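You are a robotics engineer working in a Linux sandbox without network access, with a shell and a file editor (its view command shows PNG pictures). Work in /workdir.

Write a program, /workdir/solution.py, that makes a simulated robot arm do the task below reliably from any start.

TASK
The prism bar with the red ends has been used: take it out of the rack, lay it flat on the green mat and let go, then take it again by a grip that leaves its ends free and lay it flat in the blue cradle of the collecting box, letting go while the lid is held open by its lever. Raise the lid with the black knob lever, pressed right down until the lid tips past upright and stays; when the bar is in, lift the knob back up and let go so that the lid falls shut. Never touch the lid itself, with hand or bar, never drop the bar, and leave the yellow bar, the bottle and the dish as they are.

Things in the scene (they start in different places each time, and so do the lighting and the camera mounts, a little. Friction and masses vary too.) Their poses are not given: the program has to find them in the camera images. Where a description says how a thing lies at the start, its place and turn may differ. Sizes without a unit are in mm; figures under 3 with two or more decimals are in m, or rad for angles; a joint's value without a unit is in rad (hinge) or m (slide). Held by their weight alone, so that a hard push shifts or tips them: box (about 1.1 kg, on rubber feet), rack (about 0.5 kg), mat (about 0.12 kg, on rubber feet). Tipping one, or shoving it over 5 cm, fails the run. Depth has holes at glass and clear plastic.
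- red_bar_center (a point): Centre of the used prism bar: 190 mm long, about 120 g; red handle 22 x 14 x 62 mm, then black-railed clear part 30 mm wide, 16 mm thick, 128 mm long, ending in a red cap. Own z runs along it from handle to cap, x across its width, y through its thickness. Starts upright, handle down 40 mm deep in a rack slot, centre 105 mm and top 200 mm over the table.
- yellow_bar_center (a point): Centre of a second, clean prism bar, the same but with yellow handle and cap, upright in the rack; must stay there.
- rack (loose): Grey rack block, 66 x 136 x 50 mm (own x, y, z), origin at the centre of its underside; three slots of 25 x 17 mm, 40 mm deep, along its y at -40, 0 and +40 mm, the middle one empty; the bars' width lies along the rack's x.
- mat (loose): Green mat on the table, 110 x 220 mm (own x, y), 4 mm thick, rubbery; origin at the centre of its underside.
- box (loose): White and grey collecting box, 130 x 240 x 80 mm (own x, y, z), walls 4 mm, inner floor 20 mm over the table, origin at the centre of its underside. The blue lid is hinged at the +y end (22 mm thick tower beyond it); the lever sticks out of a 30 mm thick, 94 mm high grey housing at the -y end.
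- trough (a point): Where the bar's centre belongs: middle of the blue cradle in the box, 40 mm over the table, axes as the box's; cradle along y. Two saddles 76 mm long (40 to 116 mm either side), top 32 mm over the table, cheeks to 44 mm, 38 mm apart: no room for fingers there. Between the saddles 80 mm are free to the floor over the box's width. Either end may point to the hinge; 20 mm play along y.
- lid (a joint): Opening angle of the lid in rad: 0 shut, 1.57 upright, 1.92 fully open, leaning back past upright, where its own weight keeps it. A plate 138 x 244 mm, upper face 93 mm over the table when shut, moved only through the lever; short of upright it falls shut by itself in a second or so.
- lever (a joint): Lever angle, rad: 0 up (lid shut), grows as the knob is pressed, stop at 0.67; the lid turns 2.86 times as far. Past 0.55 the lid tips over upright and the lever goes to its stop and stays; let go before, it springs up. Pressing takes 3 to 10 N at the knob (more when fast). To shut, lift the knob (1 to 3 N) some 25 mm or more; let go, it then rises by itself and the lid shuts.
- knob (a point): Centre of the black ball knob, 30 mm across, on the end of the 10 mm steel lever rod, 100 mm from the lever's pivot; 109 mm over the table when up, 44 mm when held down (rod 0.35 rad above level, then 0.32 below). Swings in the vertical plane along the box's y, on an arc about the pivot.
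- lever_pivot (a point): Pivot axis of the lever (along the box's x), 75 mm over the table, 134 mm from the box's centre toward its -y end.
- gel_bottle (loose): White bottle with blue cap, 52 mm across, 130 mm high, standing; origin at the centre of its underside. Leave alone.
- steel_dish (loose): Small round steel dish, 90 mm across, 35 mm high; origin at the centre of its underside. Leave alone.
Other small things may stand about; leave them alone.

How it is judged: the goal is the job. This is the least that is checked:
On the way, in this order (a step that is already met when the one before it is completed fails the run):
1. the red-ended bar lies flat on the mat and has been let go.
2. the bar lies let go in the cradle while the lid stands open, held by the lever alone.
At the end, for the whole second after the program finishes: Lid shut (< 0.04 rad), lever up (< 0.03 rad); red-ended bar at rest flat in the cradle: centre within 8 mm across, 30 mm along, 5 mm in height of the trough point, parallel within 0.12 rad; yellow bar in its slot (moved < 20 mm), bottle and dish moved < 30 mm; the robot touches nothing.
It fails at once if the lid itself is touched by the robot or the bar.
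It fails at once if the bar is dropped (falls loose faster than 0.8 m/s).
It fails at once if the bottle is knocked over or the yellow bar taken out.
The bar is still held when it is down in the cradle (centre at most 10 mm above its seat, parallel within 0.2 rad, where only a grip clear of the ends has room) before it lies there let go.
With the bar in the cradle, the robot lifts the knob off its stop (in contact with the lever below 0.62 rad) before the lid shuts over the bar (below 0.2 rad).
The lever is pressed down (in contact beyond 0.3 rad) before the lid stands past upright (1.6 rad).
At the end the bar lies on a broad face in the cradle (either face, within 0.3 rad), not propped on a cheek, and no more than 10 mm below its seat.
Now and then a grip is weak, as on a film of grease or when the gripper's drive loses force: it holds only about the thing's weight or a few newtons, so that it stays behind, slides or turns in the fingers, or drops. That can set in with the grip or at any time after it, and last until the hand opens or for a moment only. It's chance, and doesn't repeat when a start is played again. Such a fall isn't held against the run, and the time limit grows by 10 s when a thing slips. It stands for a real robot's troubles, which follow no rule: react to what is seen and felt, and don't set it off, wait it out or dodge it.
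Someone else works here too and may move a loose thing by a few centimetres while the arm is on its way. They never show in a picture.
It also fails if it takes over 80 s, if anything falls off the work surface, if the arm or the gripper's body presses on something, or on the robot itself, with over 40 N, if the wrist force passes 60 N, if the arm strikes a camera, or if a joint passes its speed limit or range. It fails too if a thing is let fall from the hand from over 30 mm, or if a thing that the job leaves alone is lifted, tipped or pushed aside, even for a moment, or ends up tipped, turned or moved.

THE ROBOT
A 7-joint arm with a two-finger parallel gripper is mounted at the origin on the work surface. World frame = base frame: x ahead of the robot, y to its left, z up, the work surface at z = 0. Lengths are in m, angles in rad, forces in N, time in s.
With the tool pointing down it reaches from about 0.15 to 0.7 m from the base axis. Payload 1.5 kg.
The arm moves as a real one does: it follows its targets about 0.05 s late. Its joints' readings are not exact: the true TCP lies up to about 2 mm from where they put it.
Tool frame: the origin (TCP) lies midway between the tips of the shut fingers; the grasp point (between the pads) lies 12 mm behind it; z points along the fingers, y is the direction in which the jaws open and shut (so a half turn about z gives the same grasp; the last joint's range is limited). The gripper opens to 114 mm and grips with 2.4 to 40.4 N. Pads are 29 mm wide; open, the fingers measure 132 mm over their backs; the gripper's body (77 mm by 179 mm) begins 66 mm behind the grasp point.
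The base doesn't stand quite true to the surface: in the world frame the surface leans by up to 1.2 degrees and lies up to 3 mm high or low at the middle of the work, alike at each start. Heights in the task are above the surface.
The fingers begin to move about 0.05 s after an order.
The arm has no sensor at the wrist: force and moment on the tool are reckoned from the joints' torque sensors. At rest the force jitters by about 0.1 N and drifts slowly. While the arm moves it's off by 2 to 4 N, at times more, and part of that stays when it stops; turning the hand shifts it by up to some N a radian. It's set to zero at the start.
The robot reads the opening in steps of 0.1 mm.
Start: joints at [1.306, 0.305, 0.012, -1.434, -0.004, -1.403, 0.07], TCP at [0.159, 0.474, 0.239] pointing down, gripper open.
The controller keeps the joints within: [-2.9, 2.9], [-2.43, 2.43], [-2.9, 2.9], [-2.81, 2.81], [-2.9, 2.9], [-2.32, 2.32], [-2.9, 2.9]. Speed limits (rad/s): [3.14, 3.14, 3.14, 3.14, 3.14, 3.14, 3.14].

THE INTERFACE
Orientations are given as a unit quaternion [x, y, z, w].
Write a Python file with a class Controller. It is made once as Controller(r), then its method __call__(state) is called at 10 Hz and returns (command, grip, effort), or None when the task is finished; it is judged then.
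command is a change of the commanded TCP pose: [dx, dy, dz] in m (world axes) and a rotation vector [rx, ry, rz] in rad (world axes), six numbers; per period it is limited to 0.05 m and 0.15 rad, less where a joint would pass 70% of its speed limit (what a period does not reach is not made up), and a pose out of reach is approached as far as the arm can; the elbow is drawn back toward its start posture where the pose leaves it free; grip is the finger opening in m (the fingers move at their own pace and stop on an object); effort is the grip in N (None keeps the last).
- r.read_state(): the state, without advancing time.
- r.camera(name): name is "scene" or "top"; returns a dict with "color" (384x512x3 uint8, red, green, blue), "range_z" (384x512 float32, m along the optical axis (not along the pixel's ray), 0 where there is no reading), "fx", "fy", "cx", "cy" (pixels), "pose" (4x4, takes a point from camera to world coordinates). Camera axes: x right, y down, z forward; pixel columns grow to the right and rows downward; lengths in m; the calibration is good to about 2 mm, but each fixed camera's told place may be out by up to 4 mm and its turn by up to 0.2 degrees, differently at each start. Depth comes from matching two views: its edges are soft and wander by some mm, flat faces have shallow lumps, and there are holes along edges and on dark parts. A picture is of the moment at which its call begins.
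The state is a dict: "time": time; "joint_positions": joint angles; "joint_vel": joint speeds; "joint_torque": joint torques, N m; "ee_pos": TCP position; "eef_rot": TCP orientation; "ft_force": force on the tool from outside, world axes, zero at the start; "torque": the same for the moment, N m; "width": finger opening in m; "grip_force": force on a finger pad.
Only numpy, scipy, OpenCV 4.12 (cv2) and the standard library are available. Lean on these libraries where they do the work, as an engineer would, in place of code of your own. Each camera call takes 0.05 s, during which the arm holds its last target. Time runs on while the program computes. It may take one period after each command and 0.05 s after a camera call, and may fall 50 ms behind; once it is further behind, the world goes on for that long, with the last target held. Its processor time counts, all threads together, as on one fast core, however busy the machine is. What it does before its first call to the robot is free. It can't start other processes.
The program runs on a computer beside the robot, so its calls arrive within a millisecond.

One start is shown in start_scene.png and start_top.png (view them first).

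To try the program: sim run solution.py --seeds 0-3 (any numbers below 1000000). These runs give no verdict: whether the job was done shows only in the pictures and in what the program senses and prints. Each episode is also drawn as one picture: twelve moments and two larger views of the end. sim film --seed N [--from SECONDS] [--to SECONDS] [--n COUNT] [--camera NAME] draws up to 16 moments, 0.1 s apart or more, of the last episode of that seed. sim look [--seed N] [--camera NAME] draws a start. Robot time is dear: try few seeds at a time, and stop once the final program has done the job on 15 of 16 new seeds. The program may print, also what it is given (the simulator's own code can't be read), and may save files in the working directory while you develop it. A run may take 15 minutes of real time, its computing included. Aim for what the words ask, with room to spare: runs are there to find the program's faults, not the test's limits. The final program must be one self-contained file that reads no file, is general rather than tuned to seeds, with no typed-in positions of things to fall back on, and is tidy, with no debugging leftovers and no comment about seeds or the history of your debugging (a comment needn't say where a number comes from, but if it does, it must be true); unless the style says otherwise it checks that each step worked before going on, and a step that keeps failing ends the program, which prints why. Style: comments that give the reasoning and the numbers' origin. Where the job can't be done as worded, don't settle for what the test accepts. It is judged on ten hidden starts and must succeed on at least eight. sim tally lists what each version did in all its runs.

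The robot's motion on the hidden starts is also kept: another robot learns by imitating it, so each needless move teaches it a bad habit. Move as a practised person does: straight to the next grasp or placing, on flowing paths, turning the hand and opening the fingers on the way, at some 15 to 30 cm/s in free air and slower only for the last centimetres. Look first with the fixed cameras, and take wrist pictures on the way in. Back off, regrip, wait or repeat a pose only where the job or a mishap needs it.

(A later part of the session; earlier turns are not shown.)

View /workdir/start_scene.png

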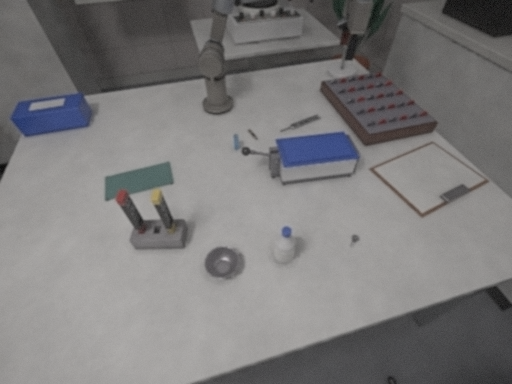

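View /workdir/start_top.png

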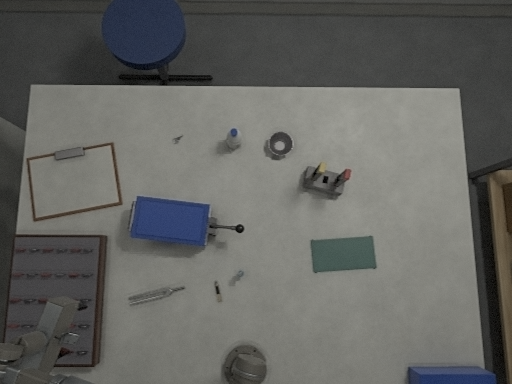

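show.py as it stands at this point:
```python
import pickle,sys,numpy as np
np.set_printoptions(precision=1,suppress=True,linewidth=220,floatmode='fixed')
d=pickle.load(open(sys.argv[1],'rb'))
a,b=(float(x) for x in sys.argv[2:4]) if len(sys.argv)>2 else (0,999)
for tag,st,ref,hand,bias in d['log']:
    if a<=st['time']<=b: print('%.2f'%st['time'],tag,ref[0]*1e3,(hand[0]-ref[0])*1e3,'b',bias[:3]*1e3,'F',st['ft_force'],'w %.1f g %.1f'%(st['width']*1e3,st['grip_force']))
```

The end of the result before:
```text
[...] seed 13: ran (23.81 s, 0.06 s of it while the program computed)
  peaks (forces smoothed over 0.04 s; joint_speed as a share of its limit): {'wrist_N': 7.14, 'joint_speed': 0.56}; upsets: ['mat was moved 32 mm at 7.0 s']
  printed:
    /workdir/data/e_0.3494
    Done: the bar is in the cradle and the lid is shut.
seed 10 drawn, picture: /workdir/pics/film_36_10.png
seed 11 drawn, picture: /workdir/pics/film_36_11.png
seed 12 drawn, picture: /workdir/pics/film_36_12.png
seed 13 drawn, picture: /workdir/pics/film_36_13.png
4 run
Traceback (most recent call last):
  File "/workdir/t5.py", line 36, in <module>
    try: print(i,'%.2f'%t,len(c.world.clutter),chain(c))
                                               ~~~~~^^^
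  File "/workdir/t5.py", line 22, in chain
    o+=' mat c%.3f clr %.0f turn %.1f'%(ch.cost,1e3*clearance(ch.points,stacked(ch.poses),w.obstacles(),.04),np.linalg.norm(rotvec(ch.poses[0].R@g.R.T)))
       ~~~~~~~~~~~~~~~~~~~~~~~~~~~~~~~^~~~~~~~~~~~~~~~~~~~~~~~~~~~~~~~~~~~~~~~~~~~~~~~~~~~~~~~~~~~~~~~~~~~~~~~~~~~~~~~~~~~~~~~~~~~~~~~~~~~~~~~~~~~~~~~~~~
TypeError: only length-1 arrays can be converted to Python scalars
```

```bash
cd /workdir; sed -i 's/,\.04),np/,.04).min(),np/' t5.py;  OMP_NUM_THREADS=1 python3 t5.py | cut -d' ' -f1,20-; cat > rp.py <<'E'
import pickle,glob,sys,cv2,numpy as np
from solution import *
np.set_printoptions(precision=3,suppress=True,linewidth=220)
def pics(nm): return [pickle.load(open(f,'rb')) for f in sorted(glob.glob('data/'+nm+'_*.pic'))]
def world(P):
    class Fk:
        def camera(s,n): return P[n=='scene'][2]
    return World(Fk())
def sheet(P,t0,t1,out='a.png',f=2.5,cols=2):
    ims=[]
    for n,st,c in P:
        if t0<=st['time']<=t1:
            im=c['color'][100:300,120:420,::-1] if n=='top' else c['color'][100:300,90:390,::-1]
            im=cv2.resize(im,None,fx=f,fy=f,interpolation=cv2.INTER_CUBIC); cv2.putText(im,'%.1f'%st['time'],(5,20),0,.7,(0,255,255),2); ims.append(im)
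    while len(ims)%cols: ims.append(ims[0]*0)
    cv2.imwrite(out,np.vstack([np.hstack(ims[i:i+cols]) for i in range(0,len(ims),cols)]))
if __name__=='__main__': sheet(pics(sys.argv[1]),float(sys.argv[2]),float(sys.argv[3]))
E
python3 rp.py e_0.3217 12 16; python3 show.py data/e_0.3353.pkl
```

View /workdir/a.png

```text
0 [(29,(1.0),0),(27,(1.1),0),(16,(1.1),0),(13,(1.9),0),(14,(1.1),0),(20,(1.2),0)] [3, 2, 3, 18, 3, 8, 3, 8, 8]
1 [(29,(1.0),0),(22,(1.5),0),(16,(1.1),0),(13,(1.9),0),(14,(1.0),0),(14,(1.2),0)] [2, 2, 82, 23, 3, 8, 3, 3, 8]
2 [(29,(1.0),0),(27,(1.1),0),(16,(1.2),0),(13,(1.9),0),(14,(1.1),0),(20,(1.2),0)] [2, 2, 3, 18, 10, 8, 3, 11, 9]
3 [(29,(1.0),0),(27,(1.1),0),(16,(1.2),0),(13,(1.9),0),(14,(1.1),0),(20,(1.2),0)] [3, 2, 2, 18, 9, 8, 3, 8, 7]
4 [(29,(1.0),0),(21,(1.5),0),(16,(1.4),0),(13,(1.9),0),(14,(1.1),0),(20,(1.2),0)] [2, 2, 67, 17, 28, 7, 3, 30, 6]
5 [(29,(1.0),0),(27,(1.1),0),(16,(1.2),0),(13,(1.9),0),(14,(1.0),0),(20,(1.2),0)] [2, 2, 2, 21, 28, 6, 3, 12, 7]
6 [(29,(1.0),0),(27,(1.1),0),(16,(1.1),0),(13,(1.9),0),(14,(1.1),0),(20,(1.2),0)] [2, 2, 2, 20, 3, 7, 3, 7, 7]
7 [(29,(1.0),0),(20,(1.7),0),(16,(1.1),0),(13,(1.9),0),(14,(1.1),0),(20,(1.2),0)] [2, 3, 76, 19, 3, 7, 3, 22, 6]
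8 [(29,(1.0),0),(27,(1.1),0),(16,(1.2),0),(13,(1.9),0),(14,(1.1),0),(20,(1.2),0)] [2, 2, 3, 20, 13, 8, 3, 12, 7]
9 [(29,(1.0),0),(27,(1.1),0),(16,(1.2),0),(13,(1.9),0),(14,(1.0),0),(20,(1.2),0)] [2, 2, 2, 17, 15, 7, 2, 3, 8]
10 [(29,(1.0),0),(21,(1.2),0),(16,(1.1),0),(13,(1.3),0),(14,(1.1),0),(20,(1.2),0)] [2, 4, 17, 18, 7, 7, 2, 7, 7]
11 [(29,(1.0),0),(20,(1.2),0),(16,(1.1),0),(13,(1.3),0),(14,(1.1),0),(20,(1.2),0)] [2, 4, 18, 17, 7, 7, 2, 6, 7]
12 [(29,(1.0),0),(21,(1.2),0),(16,(1.1),0),(13,(1.3),0),(14,(1.1),0),(20,(1.2),0)] [2, 4, 18, 18, 6, 7, 2, 6, 7]
13 [(29,(1.0),0),(26,(2.3),0),(16,(1.1),0),(13,(1.9),0),(14,(1.1),0),(18,(1.2),0)] [3, 2, 148, 21, 3, 9, 3, 73, 7]
14 [(29,(1.0),0),(20,(1.4),0),(16,(1.1),0),(13,(1.3),0),(14,(1.1),0),(20,(1.2),0)] [2, 4, 19, 18, 7, 7, 2, 64, 7]
15 [(29,(1.0),0),(20,(1.2),0),(16,(1.1),0),(13,(1.3),0),(14,(1.1),0),(20,(1.2),0)] [2, 4, 22, 22, 9, 9, 3, 8, 9]
16 [(29,(1.0),0),(22,(1.3),0),(16,(1.1),0),(13,(1.3),0),(14,(1.1),0),(20,(1.2),0)] [3, 5, 16, 23, 9, 9, 3, 8, 7]
17 [(29,(1.0),0),(21,(1.4),0),(16,(1.1),2),(13,(1.3),0),(14,(1.1),0),(20,(1.2),0)] [2, 6, 24, 19, 8, 8, 3, 70, 8]
18 [(29,(1.0),0),(21,(1.3),0),(16,(1.1),0),(13,(1.3),0),(14,(1.1),0),(20,(1.2),0)] [3, 6, 20, 19, 9, 8, 2, 8, 7]
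19 [(29,(1.0),0),(21,(1.2),0),(16,(1.1),0),(13,(1.3),0),(14,(1.1),0),(20,(1.2),0)] [2, 5, 19, 18, 7, 9, 3, 7, 7]
20 [(29,(1.0),0),(27,(1.1),0),(16,(1.1),0),(13,(1.9),0),(14,(1.1),0),(20,(1.2),0)] [2, 2, 2, 18, 3, 7, 2, 7, 7]
21 [(29,(1.0),0),(20,(1.2),0),(16,(1.1),0),(13,(1.3),0),(14,(1.0),0),(20,(1.2),0)] [3, 5, 19, 19, 7, 7, 2, 3, 7]
22 [(29,(1.0),0),(24,(1.1),5),(16,(1.1),0),(12,(2.0),0),(14,(1.1),0),(20,(1.2),0)] [3, 8, 3, 22, 12, 8, 3, 8, 7]
23 [(29,(1.0),0),(22,(1.7),1),(16,(1.2),0),(13,(1.9),0),(14,(1.1),0),(20,(1.2),0)] [3, 3, 65, 21, 9, 8, 4, 11, 7]
0.17  11ms [162.3 478.2 241.3] [0.0 0.0 0.0] b [0.0 0.0 0.0] F [-1.2  0.1  0.1] w 114.2 g 0.0
0.27 travel/follow 0ms [164.6 475.3 241.1] [-1.9  2.8  0.3] b [ 0.2 -0.4 -0.0] F [-3.1 -0.2 -1.4] w 111.8 g 0.0
0.37 travel/follow 0ms [171.0 467.1 240.6] [-6.3  6.4  1.3] b [ 0.4 -0.6 -0.1] F [-2.5  0.5  0.4] w 102.0 g 0.0
0.47 travel/follow 0ms [181.7 453.3 239.6] [-5.8  7.2  2.1] b [ 0.5 -0.6 -0.2] F [-1.5 -0.3  0.4] w 90.9 g 0.0
0.57 travel/follow 0ms [196.7 434.1 238.3] [-6.5  8.9  2.7] b [ 0.5 -0.7 -0.3] F [-1.3  0.8  0.1] w 79.6 g 0.0
0.67 travel/follow 0ms [213.8 412.2 236.8] [-6.6  9.7  3.1] b [ 0.5 -0.7 -0.4] F [-1.4  1.5 -0.6] w 68.3 g 0.0
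0.77 travel/follow 20ms [230.9 390.2 235.1] [-5.3  9.0  3.3] b [ 0.4 -0.8 -0.6] F [-1.8  1.2 -1.0] w 57.0 g 0.0
0.92 travel/follow 0ms [248.1 368.1 233.5] [-6.4 11.2  3.0] b [ 0.4 -0.9 -0.7] F [ 0.2  2.1 -0.5] w 40.1 g 0.0
1.02 travel/follow 0ms [265.2 346.1 231.8] [-7.7 10.1  2.9] b [ 0.5 -0.9 -0.8] F [-1.8  1.3 -0.5] w 28.8 g 0.0
1.12 travel/follow 0ms [282.4 324.1 230.0] [-3.6  7.0  3.2] b [ 0.3 -0.9 -0.9] F [-3.2  0.9 -0.3] w 17.4 g 0.0
1.22 travel/follow 0ms [299.6 302.1 228.1] [-5.0  8.1  3.0] b [ 0.2 -0.8 -1.0] F [-0.7 -0.5 -1.2] w 6.1 g 0.0
1.32 travel/follow 0ms [316.7 280.1 226.2] [-7.2 10.9  2.9] b [ 0.2 -0.9 -1.1] F [-1.8  0.9  0.8] w 0.7 g 0.0
1.42 travel/follow 18ms [333.8 258.1 224.3] [-6.4 10.1  3.1] b [ 0.2 -1.0 -1.2] F [-1.4  0.4 -0.4] w 0.4 g 0.0
1.57 travel/follow 0ms [351.0 236.1 222.3] [-9.6  9.4  3.7] b [ 0.3 -1.0 -1.4] F [-1.5 -1.0  1.3] w 0.4 g 0.0
1.67 travel/follow 0ms [368.1 214.1 220.2] [-8.4  9.9  3.3] b [ 0.4 -1.1 -1.5] F [-1.9  0.2  1.4] w 0.4 g 0.0
1.77 travel/follow 0ms [385.3 192.1 218.0] [-9.3  5.6  2.6] b [ 0.5 -0.9 -1.6] F [-3.0 -2.0 -1.6] w 0.4 g 0.0
1.87 travel/follow 0ms [402.4 170.1 215.7] [-8.8  8.7  2.5] b [ 0.6 -0.9 -1.7] F [-1.5  1.3  0.5] w 0.4 g 0.0
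1.97 travel/follow 0ms [419.5 148.1 213.4] [-8.8 10.2  2.4] b [ 0.7 -1.0 -1.8] F [-1.8  2.0 -0.1] w 0.4 g 0.0
2.07 travel/follow 25ms [436.7 126.1 210.9] [-8.2 10.0  2.5] b [ 0.8 -1.0 -1.8] F [-1.2  0.9  0.9] w 0.4 g 0.0
2.22 travel/follow 0ms [453.8 104.1 208.4] [-9.5  8.8  2.7] b [ 0.9 -1.0 -1.9] F [-1.5  2.0  0.5] w 0.4 g 0.0
2.32 travel/follow 0ms [470.9  82.2 205.7] [-8.4 10.0  2.7] b [ 1.0 -1.1 -2.0] F [-2.9 -0.2  1.2] w 0.4 g 0.0
2.42 travel/follow 0ms [488.0  60.2 202.8] [-8.3  7.7  2.7] b [ 1.1 -1.0 -2.1] F [-1.9  0.1  0.3] w 0.4 g 0.0
2.52 travel/follow 0ms [505.1  38.3 199.8] [-8.0  8.6  2.8] b [ 1.1 -1.0 -2.2] F [-2.7 -1.5  0.9] w 0.4 g 0.0
2.62 travel/follow 0ms [522.2  16.4 196.6] [-7.7 10.1  2.9] b [ 1.2 -1.1 -2.2] F [-1.2  2.4  0.6] w 0.4 g 0.0
2.72 travel/follow 26ms [539.2  -5.5 193.1] [-7.4  9.7  3.0] b [ 1.2 -1.2 -2.3] F [-1.3  0.1 -0.2] w 0.4 g 0.0
2.87 travel/follow 0ms [556.2 -27.4 189.2] [-8.4  9.8  3.6] b [ 1.3 -1.2 -2.4] F [-2.0  4.4  0.4] w 0.4 g 0.0
2.97 travel/follow 0ms [573.2 -49.2 185.0] [-8.2 11.9  3.5] b [ 1.4 -1.4 -2.5] F [-2.7  0.6  0.7] w 0.4 g 0.0
3.07 travel/follow 0ms [590.1 -70.9 180.0] [-6.9  9.3  3.7] b [ 1.4 -1.4 -2.6] F [-1.2  0.4  1.4] w 0.4 g 0.0
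3.17 travel/follow 0ms [606.6 -92.0 174.1] [-5.7  8.5  4.1] b [ 1.3 -1.4 -2.7] F [-1.3  0.6  0.7] w 0.4 g 0.0
3.27 travel/follow 0ms [ 619.4 -108.4  167.7] [-4.4  4.7  3.9] b [ 1.3 -1.3 -2.8] F [-2.2  1.3  0.2] w 0.4 g 0.0
3.37 travel/follow 1ms [ 627.6 -118.9  161.2] [-2.5  1.2  3.8] b [ 1.3 -1.2 -2.8] F [-2.3 -0.3 -1.4] w 0.4 g 0.0
3.47 travel/follow 34ms [ 630.6 -122.8  154.3] [-0.3 -2.1  3.7] b [ 1.0 -0.2 -3.0] F [-2.6  0.1 -1.0] w 0.4 g 0.0
3.62 follow 0ms [ 630.6 -122.8  144.7] [ 3.4 -2.2  7.1] b [ 0.2  0.3 -3.9] F [-1.7  0.8  1.6] w 0.4 g 0.0
3.72 follow 0ms [ 630.6 -122.8  135.2] [4.4 0.7 5.9] b [-0.9  0.1 -4.4] F [-0.0  0.8 -1.4] w 0.4 g 0.0
3.82 follow 0ms [ 630.6 -122.8  126.3] [1.2 3.5 3.4] b [-1.2 -0.7 -4.4] F [-2.1  0.9 -0.9] w 0.4 g 0.0
3.92 follow 0ms [ 630.1 -124.9  120.4] [1.1 3.5 3.2] b [-1.2 -0.7 -4.4] F [-4.0  3.9  8.3] w 0.4 g 3.7
4.02 follow 0ms [ 629.5 -127.2  114.3] [1.3 3.3 4.0] b [-1.2 -0.7 -4.4] F [-3.3  3.6  6.9] w 0.4 g 3.2
4.12 follow 1ms [ 628.9 -129.4  107.9] [1.6 3.1 4.3] b [-1.2 -0.7 -4.4] F [-2.9  2.7  7.1] w 0.4 g 3.4
4.22 follow 0ms [ 628.3 -131.3  101.5] [1.8 2.9 4.4] b [-1.2 -0.7 -4.4] F [-1.9  3.8  6.2] w 0.4 g 3.3
4.32 follow 1ms [ 627.8 -132.7   94.9] [2.0 2.6 4.3] b [-1.2 -0.7 -4.4] F [-1.9  2.8  5.5] w 0.4 g 3.0
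4.42 follow 0ms [ 627.4 -133.7   88.2] [2.3 2.4 4.2] b [-1.2 -0.7 -4.4] F [-2.2  2.6  6.8] w 0.4 g 2.7
4.52 follow 0ms [ 627.0 -134.3   81.5] [2.5 2.2 4.0] b [-1.2 -0.7 -4.4] F [-3.2  3.6  5.8] w 0.4 g 2.4
4.62 follow 0ms [ 626.7 -134.4   74.7] [2.7 1.9 3.3] b [-1.2 -0.7 -4.4] F [-1.5  3.7  4.3] w 0.4 g 2.3
4.72 follow 0ms [ 626.4 -134.1   68.1] [2.9 1.4 1.9] b [-1.2 -0.7 -4.4] F [0.4 4.1 2.4] w 0.4 g 1.8
4.82 follow 0ms [ 626.3 -133.7   64.8] [ 0.1 -2.6 -1.3] b [-1.2 -0.7 -4.4] F [-1.9 -1.5 -0.1] w 0.4 g 0.1
4.92 follow 0ms [ 626.2 -133.3   61.4] [-2.9 -6.0 -1.5] b [-1.2 -0.7 -4.4] F [-1.5  1.6  3.0] w 0.4 g 1.5
5.02 shift/follow 0ms [ 626.2 -133.3   65.7] [-2.6 -5.8 -5.9] b [-1.2 -0.7 -4.4] F [-1.7  0.1  5.4] w 0.4 g 2.4
5.12 shift/follow 0ms [ 626.2 -133.3   78.0] [ -3.1  -3.5 -14.9] b [-1.2 -0.7 -4.4] F [-1.5  0.4 -1.1] w 0.4 g 0.0
5.22 shift/follow 165ms [ 626.2 -133.3   96.4] [ -5.0  -2.0 -17.7] b [-1.2 -0.7 -4.4] F [-2.6  1.3 -0.6] w 0.4 g 0.0
5.47 take_bar/travel/follow 0ms [ 625.7 -134.0  115.0] [ -3.4  -0.2 -16.5] b [-1.1 -0.7 -3.9] F [-1.5  0.7 -1.2] w 3.0 g 0.0
5.57 take_bar/travel/follow 1ms [ 623.7 -136.5  139.9] [ -0.5   0.3 -17.9] b [-1.0 -0.7 -3.5] F [-1.6  1.3 -1.4] w 12.8 g 0.0
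5.67 take_bar/travel/follow 0ms [ 619.7 -141.3  166.8] [  1.7   1.3 -17.2] b [-1.0 -0.6 -3.2] F [-1.6  0.7 -0.7] w 23.9 g 0.0
5.77 take_bar/travel/follow 0ms [ 614.3 -148.0  192.7] [  2.8   1.8 -15.6] b [-1.0 -0.6 -2.9] F [-2.2  1.4 -0.2] w 35.1 g 0.0
5.87 take_bar/travel/follow 0ms [ 607.4 -156.4  217.2] [  3.6   2.4 -14.5] b [-1.1 -0.5 -2.7] F [-2.1  0.7  0.1] w 46.4 g 0.0
5.97 take_bar/travel/follow 14ms [ 599.0 -166.6  239.9] [  4.0   3.3 -13.2] b [-1.1 -0.5 -2.5] F [0.1 1.8 0.2] w 57.6 g 0.0
6.12 take_bar/travel/follow 0ms [ 589.1 -178.6  260.1] [  4.9   2.2 -12.5] b [-1.2 -0.4 -2.3] F [ 2.0  4.1 -1.2] w 61.8 g 0.0
6.22 take_bar/travel/follow 0ms [ 577.7 -192.3  277.0] [  4.8   7.8 -10.4] b [-1.2 -0.5 -2.1] F [-1.3  0.5 -0.0] w 62.0 g 0.0
6.32 take_bar/travel/follow 0ms [ 564.9 -207.6  289.1] [ 5.3  4.1 -7.4] b [-1.2 -0.4 -2.0] F [-0.5  1.5 -0.1] w 62.0 g 0.0
6.42 take_bar/travel/follow 0ms [ 551.1 -223.9  295.1] [ 5.4  4.5 -3.5] b [-1.2 -0.3 -1.9] F [-0.8  0.5 -1.0] w 62.0 g 0.0
6.52 take_bar/travel/follow 0ms [ 537.2 -240.1  294.1] [6.8 2.6 1.4] b [-1.2 -0.1 -2.0] F [-2.0  0.6  0.2] w 62.0 g 0.0
6.62 take_bar/travel/follow 13ms [ 523.7 -255.4  286.3] [5.8 2.1 7.5] b [-1.3  0.1 -2.2] F [-1.9  0.6  1.3] w 62.0 g 0.0
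6.77 take_bar/travel/follow 0ms [ 511.5 -268.9  272.7] [ 5.9  3.2 12.5] b [-1.3  0.2 -2.5] F [-1.4  1.3  4.5] w 62.0 g 0.0
6.87 take_bar/travel/follow 0ms [ 501.0 -280.0  254.7] [ 4.6  1.6 11.1] b [-1.3  0.4 -2.7] F [-4.3 -2.4 -1.8] w 62.0 g 0.0
6.97 take_bar/travel/follow 0ms [ 492.4 -288.6  233.4] [-0.4 -6.2 10.8] b [-1.1  0.8 -2.8] F [-1.2 -0.2  0.1] w 62.0 g 0.0
7.07 take_bar/travel/follow 0ms [ 485.7 -294.4  209.6] [-0.3 -5.9 11.9] b [-1.0  1.2 -2.9] F [-1.1  0.7  0.2] w 62.0 g 0.0
7.17 take_bar/travel/follow 0ms [ 481.5 -296.6  184.0] [-1.6 -7.4 11.9] b [-0.8  1.7 -3.0] F [-1.8  0.7 -0.0] w 62.0 g 0.0
7.27 take_bar/travel/follow 0ms [ 480.5 -294.3  159.9] [-3.6 -9.5 10.2] b [-0.6  2.1 -3.0] F [-2.8  0.0 -0.7] w 62.0 g 0.0
7.37 take_bar/travel/follow 0ms [ 482.8 -288.0  142.6] [ -5.5 -10.8   5.9] b [-0.4  2.5 -3.0] F [-2.0 -0.1 -0.6] w 62.0 g 0.0
7.47 take_bar/travel/follow 14ms [ 486.5 -280.7  133.2] [-5.1 -9.7  2.9] b [ 0.5  4.2 -2.8] F [-2.5  0.2 -0.2] w 62.0 g 0.0
7.62 take_bar/follow 0ms [ 489.7 -274.8  128.0] [ 0.1 -2.9  2.9] b [ 0.2  4.3 -3.0] F [-1.6 -0.9  1.7] w 62.0 g 0.0
7.72 take_bar/follow 0ms [ 492.8 -268.9  122.8] [ 0.3 -1.0  2.6] b [-0.2  4.0 -3.1] F [-3.0  0.6  0.0] w 62.0 g 0.0
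7.82 take_bar/follow 0ms [ 496.0 -263.0  117.7] [-0.1 -0.5  2.1] b [-0.5  3.5 -3.1] F [-1.0  1.0 -0.2] w 62.0 g 0.0
7.92 take_bar/follow 0ms [ 499.2 -257.1  112.5] [-0.5 -0.8  1.8] b [-0.7  3.1 -3.1] F [-0.8 -0.1  0.4] w 62.0 g 0.0
8.02 take_bar/follow 0ms [ 502.2 -251.6  107.6] [-0.7 -0.9  1.6] b [-0.8  2.8 -3.0] F [-1.2  0.6  0.1] w 62.0 g 0.0
8.12 take_bar/follow 0ms [ 503.3 -249.4  105.6] [0.3 1.2 0.4] b [-1.0  2.3 -2.9] F [-0.7  1.2 -0.3] w 62.0 g 0.0
8.22 take_bar/close/wait 0ms [ 503.3 -249.4  105.6] [ 1.0  2.0 -0.5] b [-1.2  1.8 -2.8] F [-1.1  1.0 -1.2] w 59.6 g 0.0
8.32 take_bar/close/wait 0ms [ 503.3 -249.4  105.6] [ 0.9  1.6 -0.7] b [-1.5  1.4 -2.6] F [-1.6  0.2 -0.2] w 49.8 g 0.0
8.42 take_bar/close/wait 0ms [ 503.3 -249.4  105.6] [ 0.3  0.9 -1.0] b [-1.5  1.2 -2.3] F [-1.1  0.5 -0.2] w 38.7 g 0.0
8.52 take_bar/close/wait 1ms [ 503.3 -249.4  105.6] [ 0.0  0.3 -1.2] b [-1.5  1.2 -2.3] F [ 0.3  1.8 -1.0] w 29.4 g 35.0
8.62 take_bar/close/wait 0ms [ 503.3 -249.4  105.6] [-0.1  0.2 -1.2] b [-1.5  1.2 -2.3] F [-1.0  2.2 -0.2] w 29.4 g 35.0
8.72 take_bar/lift_from_rack/shift/follow 1ms [ 503.3 -249.4  109.6] [-0.7 -0.4 -4.9] b [-1.5  1.2 -2.3] F [-0.9  2.1 -2.9] w 29.4 g 35.0
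8.82 take_bar/lift_from_rack/shift/follow 0ms [ 503.3 -249.4  117.7] [-1.3  0.0 -7.1] b [-1.5  1.2 -2.3] F [-0.9  0.7 -2.4] w 29.4 g 35.0
8.92 take_bar/lift_from_rack/shift/follow 0ms [ 503.3 -249.4  128.9] [-1.6  0.9 -7.6] b [-1.5  1.2 -2.3] F [ 0.0  0.8 -1.3] w 29.4 g 35.0
9.02 take_bar/lift_from_rack/shift/follow 0ms [ 503.3 -249.4  140.0] [-1.4  0.7 -6.0] b [-1.5  1.2 -2.3] F [-1.1  1.4 -1.5] w 29.4 g 35.0
9.12 take_bar/lift_from_rack/shift/follow 0ms [ 503.3 -249.4  151.2] [-1.0  0.2 -5.3] b [-1.5  1.2 -2.3] F [-1.1  0.9 -2.6] w 29.4 g 35.0
9.22 take_bar/lift_from_rack/shift/follow 57ms [ 503.3 -249.4  161.6] [-0.8 -0.1 -4.6] b [-1.5  1.2 -2.3] F [-1.2 -0.3 -1.4] w 29.4 g 35.0
9.42 lay_on_mat/travel/follow 0ms [ 502.2 -250.9  167.6] [-0.8  0.3 -3.6] b [-1.2  1.2 -2.0] F [-1.3  0.8 -3.9] w 29.4 g 35.0
9.52 lay_on_mat/travel/follow 0ms [ 498.8 -255.6  170.5] [ 0.2  1.0 -1.3] b [-1.2  1.3 -2.0] F [ 0.3  0.9 -2.1] w 29.4 g 35.0
9.62 lay_on_mat/travel/follow 0ms [ 493.4 -262.9  170.2] [1.1 1.5 0.8] b [-1.1  1.4 -2.0] F [-0.7  0.7 -0.9] w 29.4 g 35.0
9.72 lay_on_mat/travel/follow 0ms [ 486.3 -272.5  166.9] [2.5 1.6 3.0] b [-1.1  1.5 -2.1] F [-1.5 -0.1 -2.1] w 29.4 g 35.0
9.82 lay_on_mat/travel/follow 0ms [ 479.0 -282.5  162.0] [4.1 1.8 5.4] b [-1.2  1.6 -2.3] F [-0.8  0.3 -2.0] w 29.4 g 35.0
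9.92 lay_on_mat/travel/follow 18ms [ 471.8 -292.3  156.0] [5.2 3.6 5.9] b [-1.3  1.6 -2.5] F [-2.0  0.6 -0.2] w 29.4 g 35.0
10.07 lay_on_mat/travel/follow 0ms [ 464.6 -302.1  149.4] [7.4 5.9 5.4] b [-1.5  1.5 -2.6] F [-2.3 -1.6 -2.0] w 29.4 g 35.0
10.17 lay_on_mat/travel/follow 0ms [ 457.4 -311.9  142.2] [3.4 3.9 5.5] b [-1.5  1.5 -2.7] F [-1.6 -0.8 -1.7] w 29.4 g 35.0
10.27 lay_on_mat/travel/follow 0ms [ 450.3 -321.6  134.5] [3.5 2.9 5.8] b [-1.5  1.5 -2.9] F [-1.9  1.1 -2.9] w 29.4 g 35.0
10.37 lay_on_mat/travel/follow 0ms [ 443.2 -331.3  126.3] [4.1 7.4 5.4] b [-1.6  1.4 -3.0] F [-1.7  0.1 -1.0] w 29.4 g 35.0
10.47 lay_on_mat/travel/follow 0ms [ 436.2 -340.9  117.6] [ 7.3 11.5  4.8] b [-1.8  1.0 -3.0] F [ 0.6  1.0 -0.9] w 29.4 g 35.0
10.57 lay_on_mat/travel/follow 13ms [ 429.2 -350.4  108.4] [5.6 9.7 4.5] b [-2.0  0.7 -3.1] F [-1.2  1.0 -1.9] w 29.4 g 35.0
10.72 lay_on_mat/travel/follow 0ms [ 422.2 -359.9   98.6] [6.9 6.2 6.8] b [-2.2  0.6 -3.2] F [ 0.8  0.1 -0.9] w 29.4 g 35.0
10.82 lay_on_mat/travel/follow 0ms [ 415.3 -369.2   87.9] [2.2 5.0 7.5] b [-2.2  0.5 -3.4] F [-2.4 -1.8 -1.0] w 29.4 g 35.0
10.92 lay_on_mat/travel/follow 0ms [ 408.6 -378.3   76.1] [4.1 5.0 7.9] b [-2.2  0.4 -3.5] F [ 0.3 -0.4 -1.0] w 29.4 g 35.0
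11.02 lay_on_mat/travel/follow 0ms [ 403.2 -385.7   64.4] [5.8 5.4 6.6] b [-2.4  0.3 -3.6] F [-1.4  1.2 -1.3] w 29.4 g 35.0
11.12 lay_on_mat/travel/follow 0ms [ 399.8 -390.4   54.0] [6.2 4.8 4.9] b [-2.6  0.2 -3.7] F [-2.1  0.2 -2.3] w 29.4 g 35.0
11.22 lay_on_mat/travel/follow 58ms [ 398.6 -392.0   45.3] [5.2 4.0 3.3] b [-3.8 -0.7 -3.6] F [-2.3 -0.1 -2.1] w 29.4 g 35.0
11.42 lay_on_mat/touch_down/follow 0ms [ 398.6 -392.0   37.0] [ 2.6 -0.5  4.9] b [-4.5 -0.5 -4.0] F [ 0.8 -0.2 -0.4] w 29.4 g 35.0
11.52 lay_on_mat/touch_down/follow 0ms [ 398.6 -392.0   28.6] [-1.5 -2.1  3.5] b [-4.1 -0.0 -4.1] F [-0.7  0.5  0.3] w 29.4 g 35.0
11.62 lay_on_mat/touch_down/follow 0ms [ 398.6 -392.0   23.3] [-2.8 -2.0  0.9] b [-3.4  0.5 -3.8] F [-0.8  0.7 -1.8] w 29.4 g 35.0
11.72 lay_on_mat/touch_down 0ms [ 398.6 -392.0   20.8] [-2.4 -1.4  0.6] b [-2.8  0.8 -3.8] F [-2.1 -0.3  5.3] w 29.4 g 35.0
11.82 lay_on_mat/touch_down 0ms [ 398.6 -392.0   22.9] [-2.4 -1.4 -1.5] b [-2.8  0.8 -3.8] F [-1.1 -0.6  5.6] w 29.4 g 35.0
11.92 lay_on_mat/release/wait 0ms [ 398.6 -392.0   22.9] [-2.8 -0.9 -2.0] b [-2.8  0.8 -3.8] F [-1.4  1.7  1.3] w 31.8 g 0.0
12.02 lay_on_mat/release/wait 11ms [ 398.6 -392.0   22.9] [-2.5  0.0 -1.8] b [-2.8  0.8 -3.8] F [-0.2 -0.7  0.6] w 41.6 g 0.0
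12.12 take_bar/travel/follow 0ms [ 398.6 -392.0   26.4] [-2.4  0.5 -4.6] b [-2.2  0.7 -3.0] F [-0.9 -0.6 -1.1] w 52.3 g 0.0
12.22 take_bar/travel/follow 0ms [ 398.6 -391.5   33.6] [-3.0  1.1 -8.2] b [-2.1  0.6 -2.7] F [-0.8  0.5 -2.0] w 55.6 g 0.0
12.32 take_bar/travel/follow 0ms [ 398.5 -390.5   40.5] [-2.8  0.7 -8.6] b [-1.9  0.6 -2.4] F [-1.3 -0.4 -0.7] w 55.9 g 0.0
12.42 take_bar/travel/follow 0ms [ 398.5 -389.0   46.4] [-3.8 -0.3 -7.8] b [-1.7  0.6 -2.1] F [-1.1  0.0 -1.5] w 56.0 g 0.0
12.52 take_bar/travel/follow 0ms [ 398.4 -387.4   50.1] [-5.9 -1.1 -5.3] b [-1.4  0.6 -1.9] F [-1.0 -1.1 -0.2] w 56.0 g 0.0
12.62 take_bar/travel/follow 0ms [ 398.4 -385.7   51.1] [-6.2 -1.9 -2.2] b [-1.1  0.7 -1.9] F [-1.0  1.5 -0.8] w 56.0 g 0.0
12.72 take_bar/travel/follow 0ms [ 398.3 -384.5   49.3] [-6.5 -4.7  2.1] b [-0.8  0.9 -1.9] F [-1.7  0.7 -0.2] w 56.0 g 0.0
12.82 take_bar/travel/follow 0ms [ 398.3 -383.7   44.8] [-6.7 -4.4  3.6] b [-0.5  1.1 -2.0] F [-0.9 -0.1 -0.2] w 56.0 g 0.0
12.92 take_bar/travel/follow 53ms [ 398.3 -383.5   38.5] [-5.3 -4.3  4.0] b [ 0.9  2.1 -2.4] F [-1.4 -0.9 -0.0] w 56.0 g 0.0
13.12 take_bar/follow 0ms [ 396.3 -383.1   29.3] [4.9 0.4 6.3] b [-0.2  2.0 -3.0] F [-1.4  0.5  0.7] w 56.0 g 0.0
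13.22 take_bar/follow 0ms [ 394.1 -382.7   20.1] [7.3 1.9 5.7] b [-1.7  1.5 -3.5] F [-2.7  0.1 -0.7] w 56.0 g 0.0
13.32 take_bar/follow 0ms [ 394.0 -382.6   10.6] [0.9 1.3 4.2] b [-2.0  1.2 -3.6] F [-0.4  0.9 -0.2] w 56.0 g 0.0
13.42 take_bar/follow 0ms [ 394.0 -382.6    6.5] [-0.2  0.4  0.6] b [-1.9  1.0 -3.4] F [-0.8  0.4  0.8] w 56.0 g 0.0
13.52 take_bar/close/wait 0ms [ 394.0 -382.6    6.5] [-1.4  0.2  0.4] b [-1.6  1.0 -3.5] F [-4.3  2.2  9.7] w 53.5 g 4.5
13.62 take_bar/close/wait 0ms [ 394.0 -382.6    6.5] [-2.3 -0.5  0.4] b [-1.0  1.1 -3.6] F [-2.2  0.3  9.2] w 43.9 g 3.8
13.72 take_bar/close/wait 0ms [ 394.0 -382.6    6.5] [-3.0 -1.1  0.4] b [-1.0  1.1 -3.6] F [-3.7  0.4  6.9] w 32.7 g 3.8
13.82 take_bar/close/wait 38ms [ 394.0 -382.6    6.5] [-3.3 -1.2  0.4] b [-1.0  1.1 -3.6] F [-2.3  2.0  8.3] w 29.9 g 37.0
13.97 take_bar/lift_lying_bar/shift/follow 0ms [ 394.0 -382.6   11.8] [-3.4 -1.2 -4.8] b [-1.0  1.1 -3.6] F [-1.3 -1.0  2.7] w 29.9 g 36.2
14.07 take_bar/lift_lying_bar/shift/follow 77ms [ 394.0 -382.6   26.5] [ -4.5   1.3 -14.0] b [-1.0  1.1 -3.6] F [-0.4 -0.2 -2.0] w 29.9 g 34.9
14.17 lay_in_cradle/travel/follow 0ms [ 392.6 -377.5   36.2] [ -0.9  -2.5 -10.0] b [-0.9  1.1 -3.3] F [-2.1 -0.2 -2.4] w 29.9 g 34.9
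14.27 lay_in_cradle/travel/follow 0ms [ 389.9 -364.3   47.4] [ 1.7 -9.3 -7.7] b [-0.9  1.3 -3.1] F [-1.1 -1.7 -0.8] w 29.9 g 34.9
14.37 lay_in_cradle/travel/follow 0ms [ 387.3 -343.7   60.4] [  2.2 -12.9  -7.5] b [-1.0  1.6 -3.0] F [-1.0 -0.3 -1.3] w 29.9 g 34.9
14.47 lay_in_cradle/travel/follow 0ms [ 386.1 -319.0   73.1] [  1.6 -13.7  -6.8] b [-1.1  1.8 -2.9] F [-1.3  0.5 -0.6] w 29.9 g 34.9
14.57 lay_in_cradle/travel/follow 0ms [ 386.8 -293.5   84.5] [  0.5 -12.3  -5.6] b [-1.1  1.9 -2.9] F [-1.5 -0.2 -1.4] w 29.9 g 34.9
14.67 lay_in_cradle/travel/follow 18ms [ 389.3 -267.7   94.7] [  1.1 -10.5  -4.9] b [-1.2  1.9 -2.8] F [-1.0  1.9 -2.8] w 29.9 g 34.9
14.82 lay_in_cradle/travel/follow 1ms [ 393.7 -241.7  103.9] [ -2.9 -19.9  -4.1] b [-1.1  2.4 -2.8] F [-2.2 -4.9 -1.0] w 29.9 g 34.9
14.92 lay_in_cradle/travel/follow 1ms [ 399.8 -215.8  112.1] [ -4.5 -15.0  -4.1] b [-1.0  2.6 -2.8] F [-3.1 -2.6 -0.3] w 29.9 g 34.9
15.02 lay_in_cradle/travel/follow 0ms [ 407.7 -190.1  119.4] [ -0.5 -12.0  -3.3] b [-1.2  2.7 -2.8] F [-1.4 -1.4 -1.6] w 29.9 g 34.9
15.12 lay_in_cradle/travel/follow 0ms [ 417.1 -164.6  125.7] [ -4.5 -11.5  -3.0] b [-1.1  2.7 -2.7] F [-2.5  0.9 -1.4] w 29.9 g 34.9
15.22 lay_in_cradle/travel/follow 0ms [ 428.2 -139.6  131.2] [ -6.9 -10.1  -4.0] b [-1.0  2.7 -2.7] F [-2.4 -0.1 -1.1] w 29.9 g 34.9
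15.32 lay_in_cradle/travel/follow 17ms [ 440.7 -115.2  135.8] [ -8.2 -10.1  -3.8] b [-0.9  2.8 -2.6] F [-0.4 -1.0 -1.8] w 29.9 g 34.9
15.47 lay_in_cradle/travel/follow 1ms [454.6 -91.3 139.4] [-11.7 -16.8  -1.1] b [-0.5  3.1 -2.6] F [-4.1 -1.4 -1.3] w 29.9 g 34.9
15.57 lay_in_cradle/travel/follow 0ms [469.9 -68.1 142.2] [ -9.0 -14.8  -0.1] b [-0.4  3.4 -2.6] F [-1.2  1.2 -1.2] w 29.9 g 34.9
15.67 lay_in_cradle/travel/follow 0ms [486.3 -45.7 144.1] [-6.5 -7.8  0.5] b [-0.4  3.3 -2.7] F [-1.1  2.1 -0.8] w 29.9 g 34.9
15.77 lay_in_cradle/travel/follow 0ms [503.9 -24.1 145.2] [-9.5 -9.5  1.1] b [-0.3  3.4 -2.8] F [-3.3  0.4 -1.6] w 29.9 g 34.9
15.87 lay_in_cradle/travel/follow 0ms [522.5  -3.3 145.3] [-9.7 -8.8  1.3] b [-0.2  3.4 -2.8] F [-2.2  0.4 -2.1] w 29.9 g 34.9
15.97 lay_in_cradle/travel/follow 17ms [542.1  16.5 144.5] [-10.0  -8.4   1.8] b [-0.1  3.4 -2.9] F [-1.3  0.5 -1.8] w 29.9 g 34.9
16.12 lay_in_cradle/travel/follow 0ms [562.5  35.5 142.8] [-13.0 -12.4   2.2] b [ 0.2  3.7 -3.0] F [-5.1 -0.7 -1.1] w 29.9 g 34.9
16.22 lay_in_cradle/travel/follow 0ms [583.7  53.4 139.9] [ -8.0 -16.0   3.3] b [ 0.2  4.1 -3.1] F [-0.4 -1.1 -1.1] w 29.9 g 34.9
16.32 lay_in_cradle/travel/follow 0ms [605.5  70.3 135.8] [-10.9  -8.6   3.2] b [ 0.3  4.2 -3.2] F [-2.2  1.1 -1.4] w 29.9 g 34.9
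16.42 lay_in_cradle/travel/follow 0ms [627.4  85.6 130.2] [-10.0  -4.4   3.8] b [ 0.3  4.1 -3.2] F [-2.9 -0.0  0.6] w 29.9 g 34.9
16.52 lay_in_cradle/travel/follow 0ms [645.0  96.7 123.7] [-6.6 -2.8  4.0] b [ 0.3  4.0 -3.3] F [-2.6 -0.5 -0.7] w 29.9 g 34.9
16.62 lay_in_cradle/travel/follow 0ms [656.5 103.3 116.9] [-3.7 -0.4  3.6] b [ 0.3  3.9 -3.4] F [-2.1  1.9 -0.7] w 29.9 g 34.9
16.72 lay_in_cradle/travel/follow 17ms [660.9 105.7 109.9] [-1.0  2.2  3.4] b [ 0.1  3.1 -3.5] F [-0.5  0.6 -2.4] w 29.9 g 34.9
16.87 lay_in_cradle/touch_down/follow 0ms [660.9 105.7 101.0] [2.3 2.6 5.9] b [-0.5  2.5 -4.1] F [-1.9  1.3  0.4] w 29.9 g 34.9
16.97 lay_in_cradle/touch_down/follow 0ms [660.9 105.7  92.1] [3.9 0.7 5.9] b [-1.5  2.3 -4.7] F [-1.5  0.4 -0.3] w 29.9 g 34.9
17.07 lay_in_cradle/touch_down/follow 0ms [660.9 105.7  83.3] [ 0.6 -1.1  3.8] b [-1.6  2.6 -4.7] F [-0.4  0.2 -1.7] w 29.9 g 34.9
17.17 lay_in_cradle/touch_down/follow 0ms [660.9 105.7  74.4] [-0.0 -1.3  2.5] b [-1.6  2.9 -4.5] F [-1.2 -0.5 -3.3] w 29.9 g 34.9
17.27 lay_in_cradle/touch_down/follow 0ms [660.9 105.7  65.5] [ 0.2 -0.4  2.3] b [-1.6  3.0 -4.2] F [-2.0 -0.9 -2.2] w 29.9 g 34.9
17.37 lay_in_cradle/touch_down/follow 0ms [660.9 105.7  56.7] [-0.2  1.0  2.3] b [-1.6  2.7 -3.9] F [-1.6  0.3 -0.3] w 29.9 g 34.9
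17.47 lay_in_cradle/touch_down/follow 0ms [660.9 105.7  50.9] [-0.9  2.8  0.8] b [-1.4  2.0 -3.5] F [-1.8  0.0 -1.6] w 29.9 g 34.9
17.57 lay_in_cradle/touch_down 0ms [660.9 105.7  48.4] [-1.1  3.0 -0.5] b [-1.1  1.3 -3.5] F [-0.8 -0.4 -0.5] w 29.9 g 34.9
17.67 lay_in_cradle/touch_down 0ms [660.9 105.7  45.9] [-0.2  0.9  0.4] b [-1.1  1.1 -3.5] F [-1.5 -1.1 -0.7] w 29.9 g 34.9
17.77 lay_in_cradle/touch_down 0ms [660.9 105.7  43.4] [ 0.1 -0.2  0.4] b [-1.1  1.1 -3.5] F [-1.8  1.0 -1.2] w 29.9 g 34.9
17.87 lay_in_cradle/touch_down 1ms [660.9 105.7  40.9] [ 0.2 -0.5  0.4] b [-1.2  1.2 -3.5] F [-2.4 -0.0  0.2] w 29.9 g 34.9
17.97 lay_in_cradle/touch_down 0ms [660.9 105.7  38.4] [ 0.1 -0.3  0.3] b [-1.2  1.3 -3.5] F [-1.2  1.0 -0.1] w 29.9 g 34.9
18.07 lay_in_cradle/touch_down 0ms [660.9 105.7  35.9] [ 0.1 -0.2  0.2] b [-1.2  1.4 -3.5] F [-1.9  1.2 -1.7] w 29.9 g 34.9
18.17 lay_in_cradle/touch_down 0ms [660.9 105.7  33.4] [ 0.1 -0.2  0.7] b [-1.2  1.4 -3.5] F [-1.7  0.3  2.3] w 29.9 g 34.9
18.27 lay_in_cradle/touch_down 0ms [660.9 105.7  35.6] [ 0.2 -0.2 -1.5] b [-1.2  1.4 -3.5] F [-2.4  1.1  2.7] w 29.9 g 34.9
18.37 lay_in_cradle/release/wait 0ms [660.9 105.7  35.6] [ 0.1 -0.1 -1.9] b [-1.2  1.4 -3.5] F [-0.5  0.0  0.5] w 32.3 g 0.0
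18.47 lay_in_cradle/release/wait 1ms [660.9 105.7  35.6] [-0.4 -0.2 -1.8] b [-1.2  1.4 -3.5] F [-1.4  0.5  0.5] w 42.1 g 0.0
18.57 lay_in_cradle/shift/follow 0ms [660.9 105.7  39.0] [-1.5 -0.3 -4.9] b [-0.9  1.5 -2.6] F [-1.9 -0.9  0.1] w 52.7 g 0.0
18.67 lay_in_cradle/shift/follow 0ms [660.9 105.7  47.1] [-2.7 -0.4 -9.9] b [-0.7  1.5 -2.3] F [-0.8 -0.2 -1.3] w 55.6 g 0.0
18.77 lay_in_cradle/shift/follow 0ms [660.9 105.7  61.5] [ -2.0  -0.3 -11.9] b [-0.6  1.5 -2.0] F [-1.5 -0.0 -1.2] w 56.0 g 0.0
18.87 lay_in_cradle/shift/follow 18ms [660.9 105.7  80.6] [ -0.1  -0.3 -11.9] b [-0.6  1.5 -1.8] F [-1.9 -0.2 -0.2] w 56.0 g 0.0
18.97 lay_in_cradle/go_to_knob/travel/follow 0ms [660.3 101.6  91.7] [ 2.2  3.5 -5.5] b [-0.7  1.5 -1.7] F [-0.3  1.0  0.7] w 56.0 g 0.0
19.07 lay_in_cradle/go_to_knob/travel/follow 0ms [658.5  88.8 104.0] [ 1.0 10.5 -6.6] b [-0.7  1.2 -1.6] F [-1.7  1.1 -0.0] w 56.0 g 0.0
19.17 lay_in_cradle/go_to_knob/travel/follow 0ms [655.5  67.6 116.0] [ 2.6 13.4 -5.2] b [-0.8  0.9 -1.6] F [-0.9  2.4 -0.5] w 56.0 g 0.0
19.27 lay_in_cradle/go_to_knob/travel/follow 0ms [651.9  42.3 125.9] [ 5.5 13.2 -1.6] b [-1.0  0.8 -1.7] F [-1.4  1.2  0.6] w 56.0 g 0.0
19.37 lay_in_cradle/go_to_knob/travel/follow 0ms [648.2  16.0 132.9] [ 4.7 11.8  0.1] b [-1.2  0.7 -1.9] F [-1.0  1.1 -1.3] w 56.0 g 0.0
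19.47 lay_in_cradle/go_to_knob/travel/follow 17ms [644.4 -10.8 137.4] [ 3.5 11.4  1.2] b [-1.3  0.7 -2.0] F [-1.6  0.6 -1.6] w 56.0 g 0.0
19.62 lay_in_cradle/go_to_knob/travel/follow 0ms [640.5 -37.9 139.2] [3.2 9.2 1.7] b [-1.3  0.8 -2.1] F [-1.2  2.8  0.4] w 56.0 g 0.0
19.72 lay_in_cradle/go_to_knob/travel/follow 0ms [636.7 -65.0 137.3] [ 3.9 15.8  2.9] b [-1.5  0.5 -2.2] F [-0.6 -0.9 -0.1] w 56.0 g 0.0
19.82 lay_in_cradle/go_to_knob/travel/follow 0ms [633.1 -90.4 130.6] [ 3.8 10.7  6.6] b [-1.6  0.5 -2.4] F [-1.6  1.5 -0.6] w 56.0 g 0.0
19.92 lay_in_cradle/go_to_knob/travel/follow 0ms [ 630.5 -108.8  119.7] [ 1.8  1.1 12.0] b [-1.6  0.8 -2.8] F [-1.8  0.2  1.1] w 56.0 g 0.0
20.02 lay_in_cradle/go_to_knob/travel/follow 0ms [ 628.8 -120.7  105.4] [ 1.2 -2.0 13.3] b [-1.6  1.1 -3.2] F [-1.0  0.2  1.6] w 56.0 g 0.0
20.12 lay_in_cradle/go_to_knob/travel/follow 0ms [ 628.0 -126.6   88.7] [ 1.3  1.1 12.4] b [-1.7  1.2 -3.5] F [-1.1  1.2  0.5] w 56.0 g 0.0
20.22 lay_in_cradle/go_to_knob/travel/follow 58ms [ 627.8 -127.7   76.5] [0.7 0.6 8.7] b [-1.8  1.2 -4.5] F [-0.4  0.4  0.1] w 56.0 g 0.0
20.42 follow 0ms [ 627.8 -127.7   68.1] [1.8 0.9 5.6] b [-2.3  1.0 -5.0] F [-2.6 -0.3  1.3] w 56.0 g 0.0
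20.52 follow 0ms [ 627.8 -127.7   59.6] [0.9 0.9 3.1] b [-2.5  0.7 -4.9] F [-0.7  1.4 -0.6] w 56.0 g 0.0
20.62 follow 0ms [ 627.8 -127.7   51.1] [-1.7 -0.1  1.8] b [-2.1  0.8 -4.5] F [-1.9 -0.2 -0.4] w 56.0 g 0.0
20.72 follow 0ms [ 627.8 -127.7   42.7] [-0.7 -0.9  1.8] b [-1.9  1.0 -4.1] F [-1.0  0.2 -0.2] w 56.0 g 0.0
20.82 follow 0ms [ 627.8 -127.7   34.7] [-0.6 -0.7  1.8] b [-1.7  1.1 -3.8] F [-2.1 -0.6 -0.4] w 56.0 g 0.0
20.92 follow 0ms [ 627.8 -127.7   31.5] [-0.8 -0.3 -0.6] b [-1.5  1.2 -3.3] F [-0.8  0.8  0.6] w 56.0 g 0.0
21.02 close/wait 0ms [ 627.8 -127.7   31.5] [-0.9 -0.3 -1.4] b [-1.3  1.3 -3.0] F [-2.3 -0.1  0.3] w 53.5 g 0.0
21.12 close/wait 0ms [ 627.8 -127.7   31.5] [-0.8 -0.4 -1.4] b [-1.1  1.4 -2.6] F [-1.6 -0.1 -0.3] w 43.8 g 0.0
21.22 close/wait 0ms [ 627.8 -127.7   31.5] [-0.8 -0.3 -1.5] b [-1.1  1.4 -2.6] F [-2.2 -0.4 -0.4] w 32.6 g 1.4
21.32 close/wait 0ms [ 627.8 -127.7   31.5] [ 1.0 -0.5 -1.4] b [-1.1  1.4 -2.6] F [-1.7  0.8 -0.3] w 29.1 g 15.0
21.42 follow 0ms [ 627.7 -129.0   35.9] [ 0.4  0.9 -5.7] b [-1.1  1.4 -2.6] F [-0.3  0.1 -2.2] w 29.1 g 15.0
21.52 follow 1ms [ 627.4 -130.8   43.1] [ -2.8   3.4 -10.3] b [-1.1  1.4 -2.6] F [-0.3  1.1 -5.4] w 29.1 g 15.0
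21.62 follow 0ms [ 627.2 -132.1   52.0] [-2.0  4.3 -9.6] b [-1.1  1.4 -2.6] F [ 0.0  2.4 -4.1] w 29.1 g 15.0
21.72 follow 0ms [ 627.1 -132.7   61.0] [-1.6  4.3 -7.8] b [-1.1  1.4 -2.6] F [-1.0  3.9 -4.9] w 29.1 g 15.0
21.82 follow 1ms [ 627.2 -132.6   68.5] [-1.0  3.0 -5.4] b [-1.1  1.4 -2.6] F [-1.2  2.8 -4.0] w 29.1 g 15.0
21.92 follow 0ms [ 627.2 -132.3   73.0] [-0.9  1.6 -2.7] b [-1.1  1.4 -2.6] F [-0.1  4.1 -5.7] w 29.1 g 15.0
22.02 release/wait 0ms [ 627.2 -132.3   73.0] [-1.1 -1.5  1.1] b [-1.1  1.4 -2.6] F [-1.6  0.2 -0.4] w 31.5 g 0.0
22.12 release/wait 0ms [ 627.2 -132.3   73.0] [ 1.3 -5.0  2.9] b [-1.1  1.4 -2.6] F [-0.3  1.3  0.0] w 41.3 g 0.0
22.22 shift/follow 0ms [ 627.2 -132.3   77.9] [ 0.0 -5.7 -0.9] b [-1.1  2.8 -2.9] F [-2.3  0.7 -0.3] w 52.1 g 0.0
22.32 shift/follow 0ms [ 627.2 -132.3   86.5] [-2.1 -4.6 -3.3] b [-1.0  3.1 -2.9] F [-3.5  0.3 -2.1] w 55.5 g 0.0
22.42 shift/follow 1ms [ 627.2 -132.3  102.9] [-0.8 -2.3 -8.0] b [-1.0  3.2 -2.8] F [-0.3  0.5 -1.0] w 55.9 g 0.0
22.52 shift/follow 1ms [ 627.2 -132.3  124.3] [  0.1   1.0 -10.0] b [-1.0  3.1 -2.7] F [-1.1 -0.3 -0.2] w 56.0 g 0.0
22.62 shift/follow 0ms [ 627.2 -132.3  140.8] [ 0.8  0.9 -6.0] b [-1.0  3.1 -2.8] F [-2.5 -0.5 -0.6] w 56.0 g 0.0
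22.72 shift/follow 1ms [ 627.2 -132.3  149.3] [ 0.8  1.8 -1.6] b [-1.2  2.6 -3.2] F [-1.9 -0.1  1.5] w 56.0 g 0.0
22.82 shift/follow 15ms [ 627.2 -132.3  154.3] [ 0.3  2.5 -1.5] b [-1.3  2.0 -3.3] F [-1.0  0.9 -0.3] w 56.0 g 0.0
```

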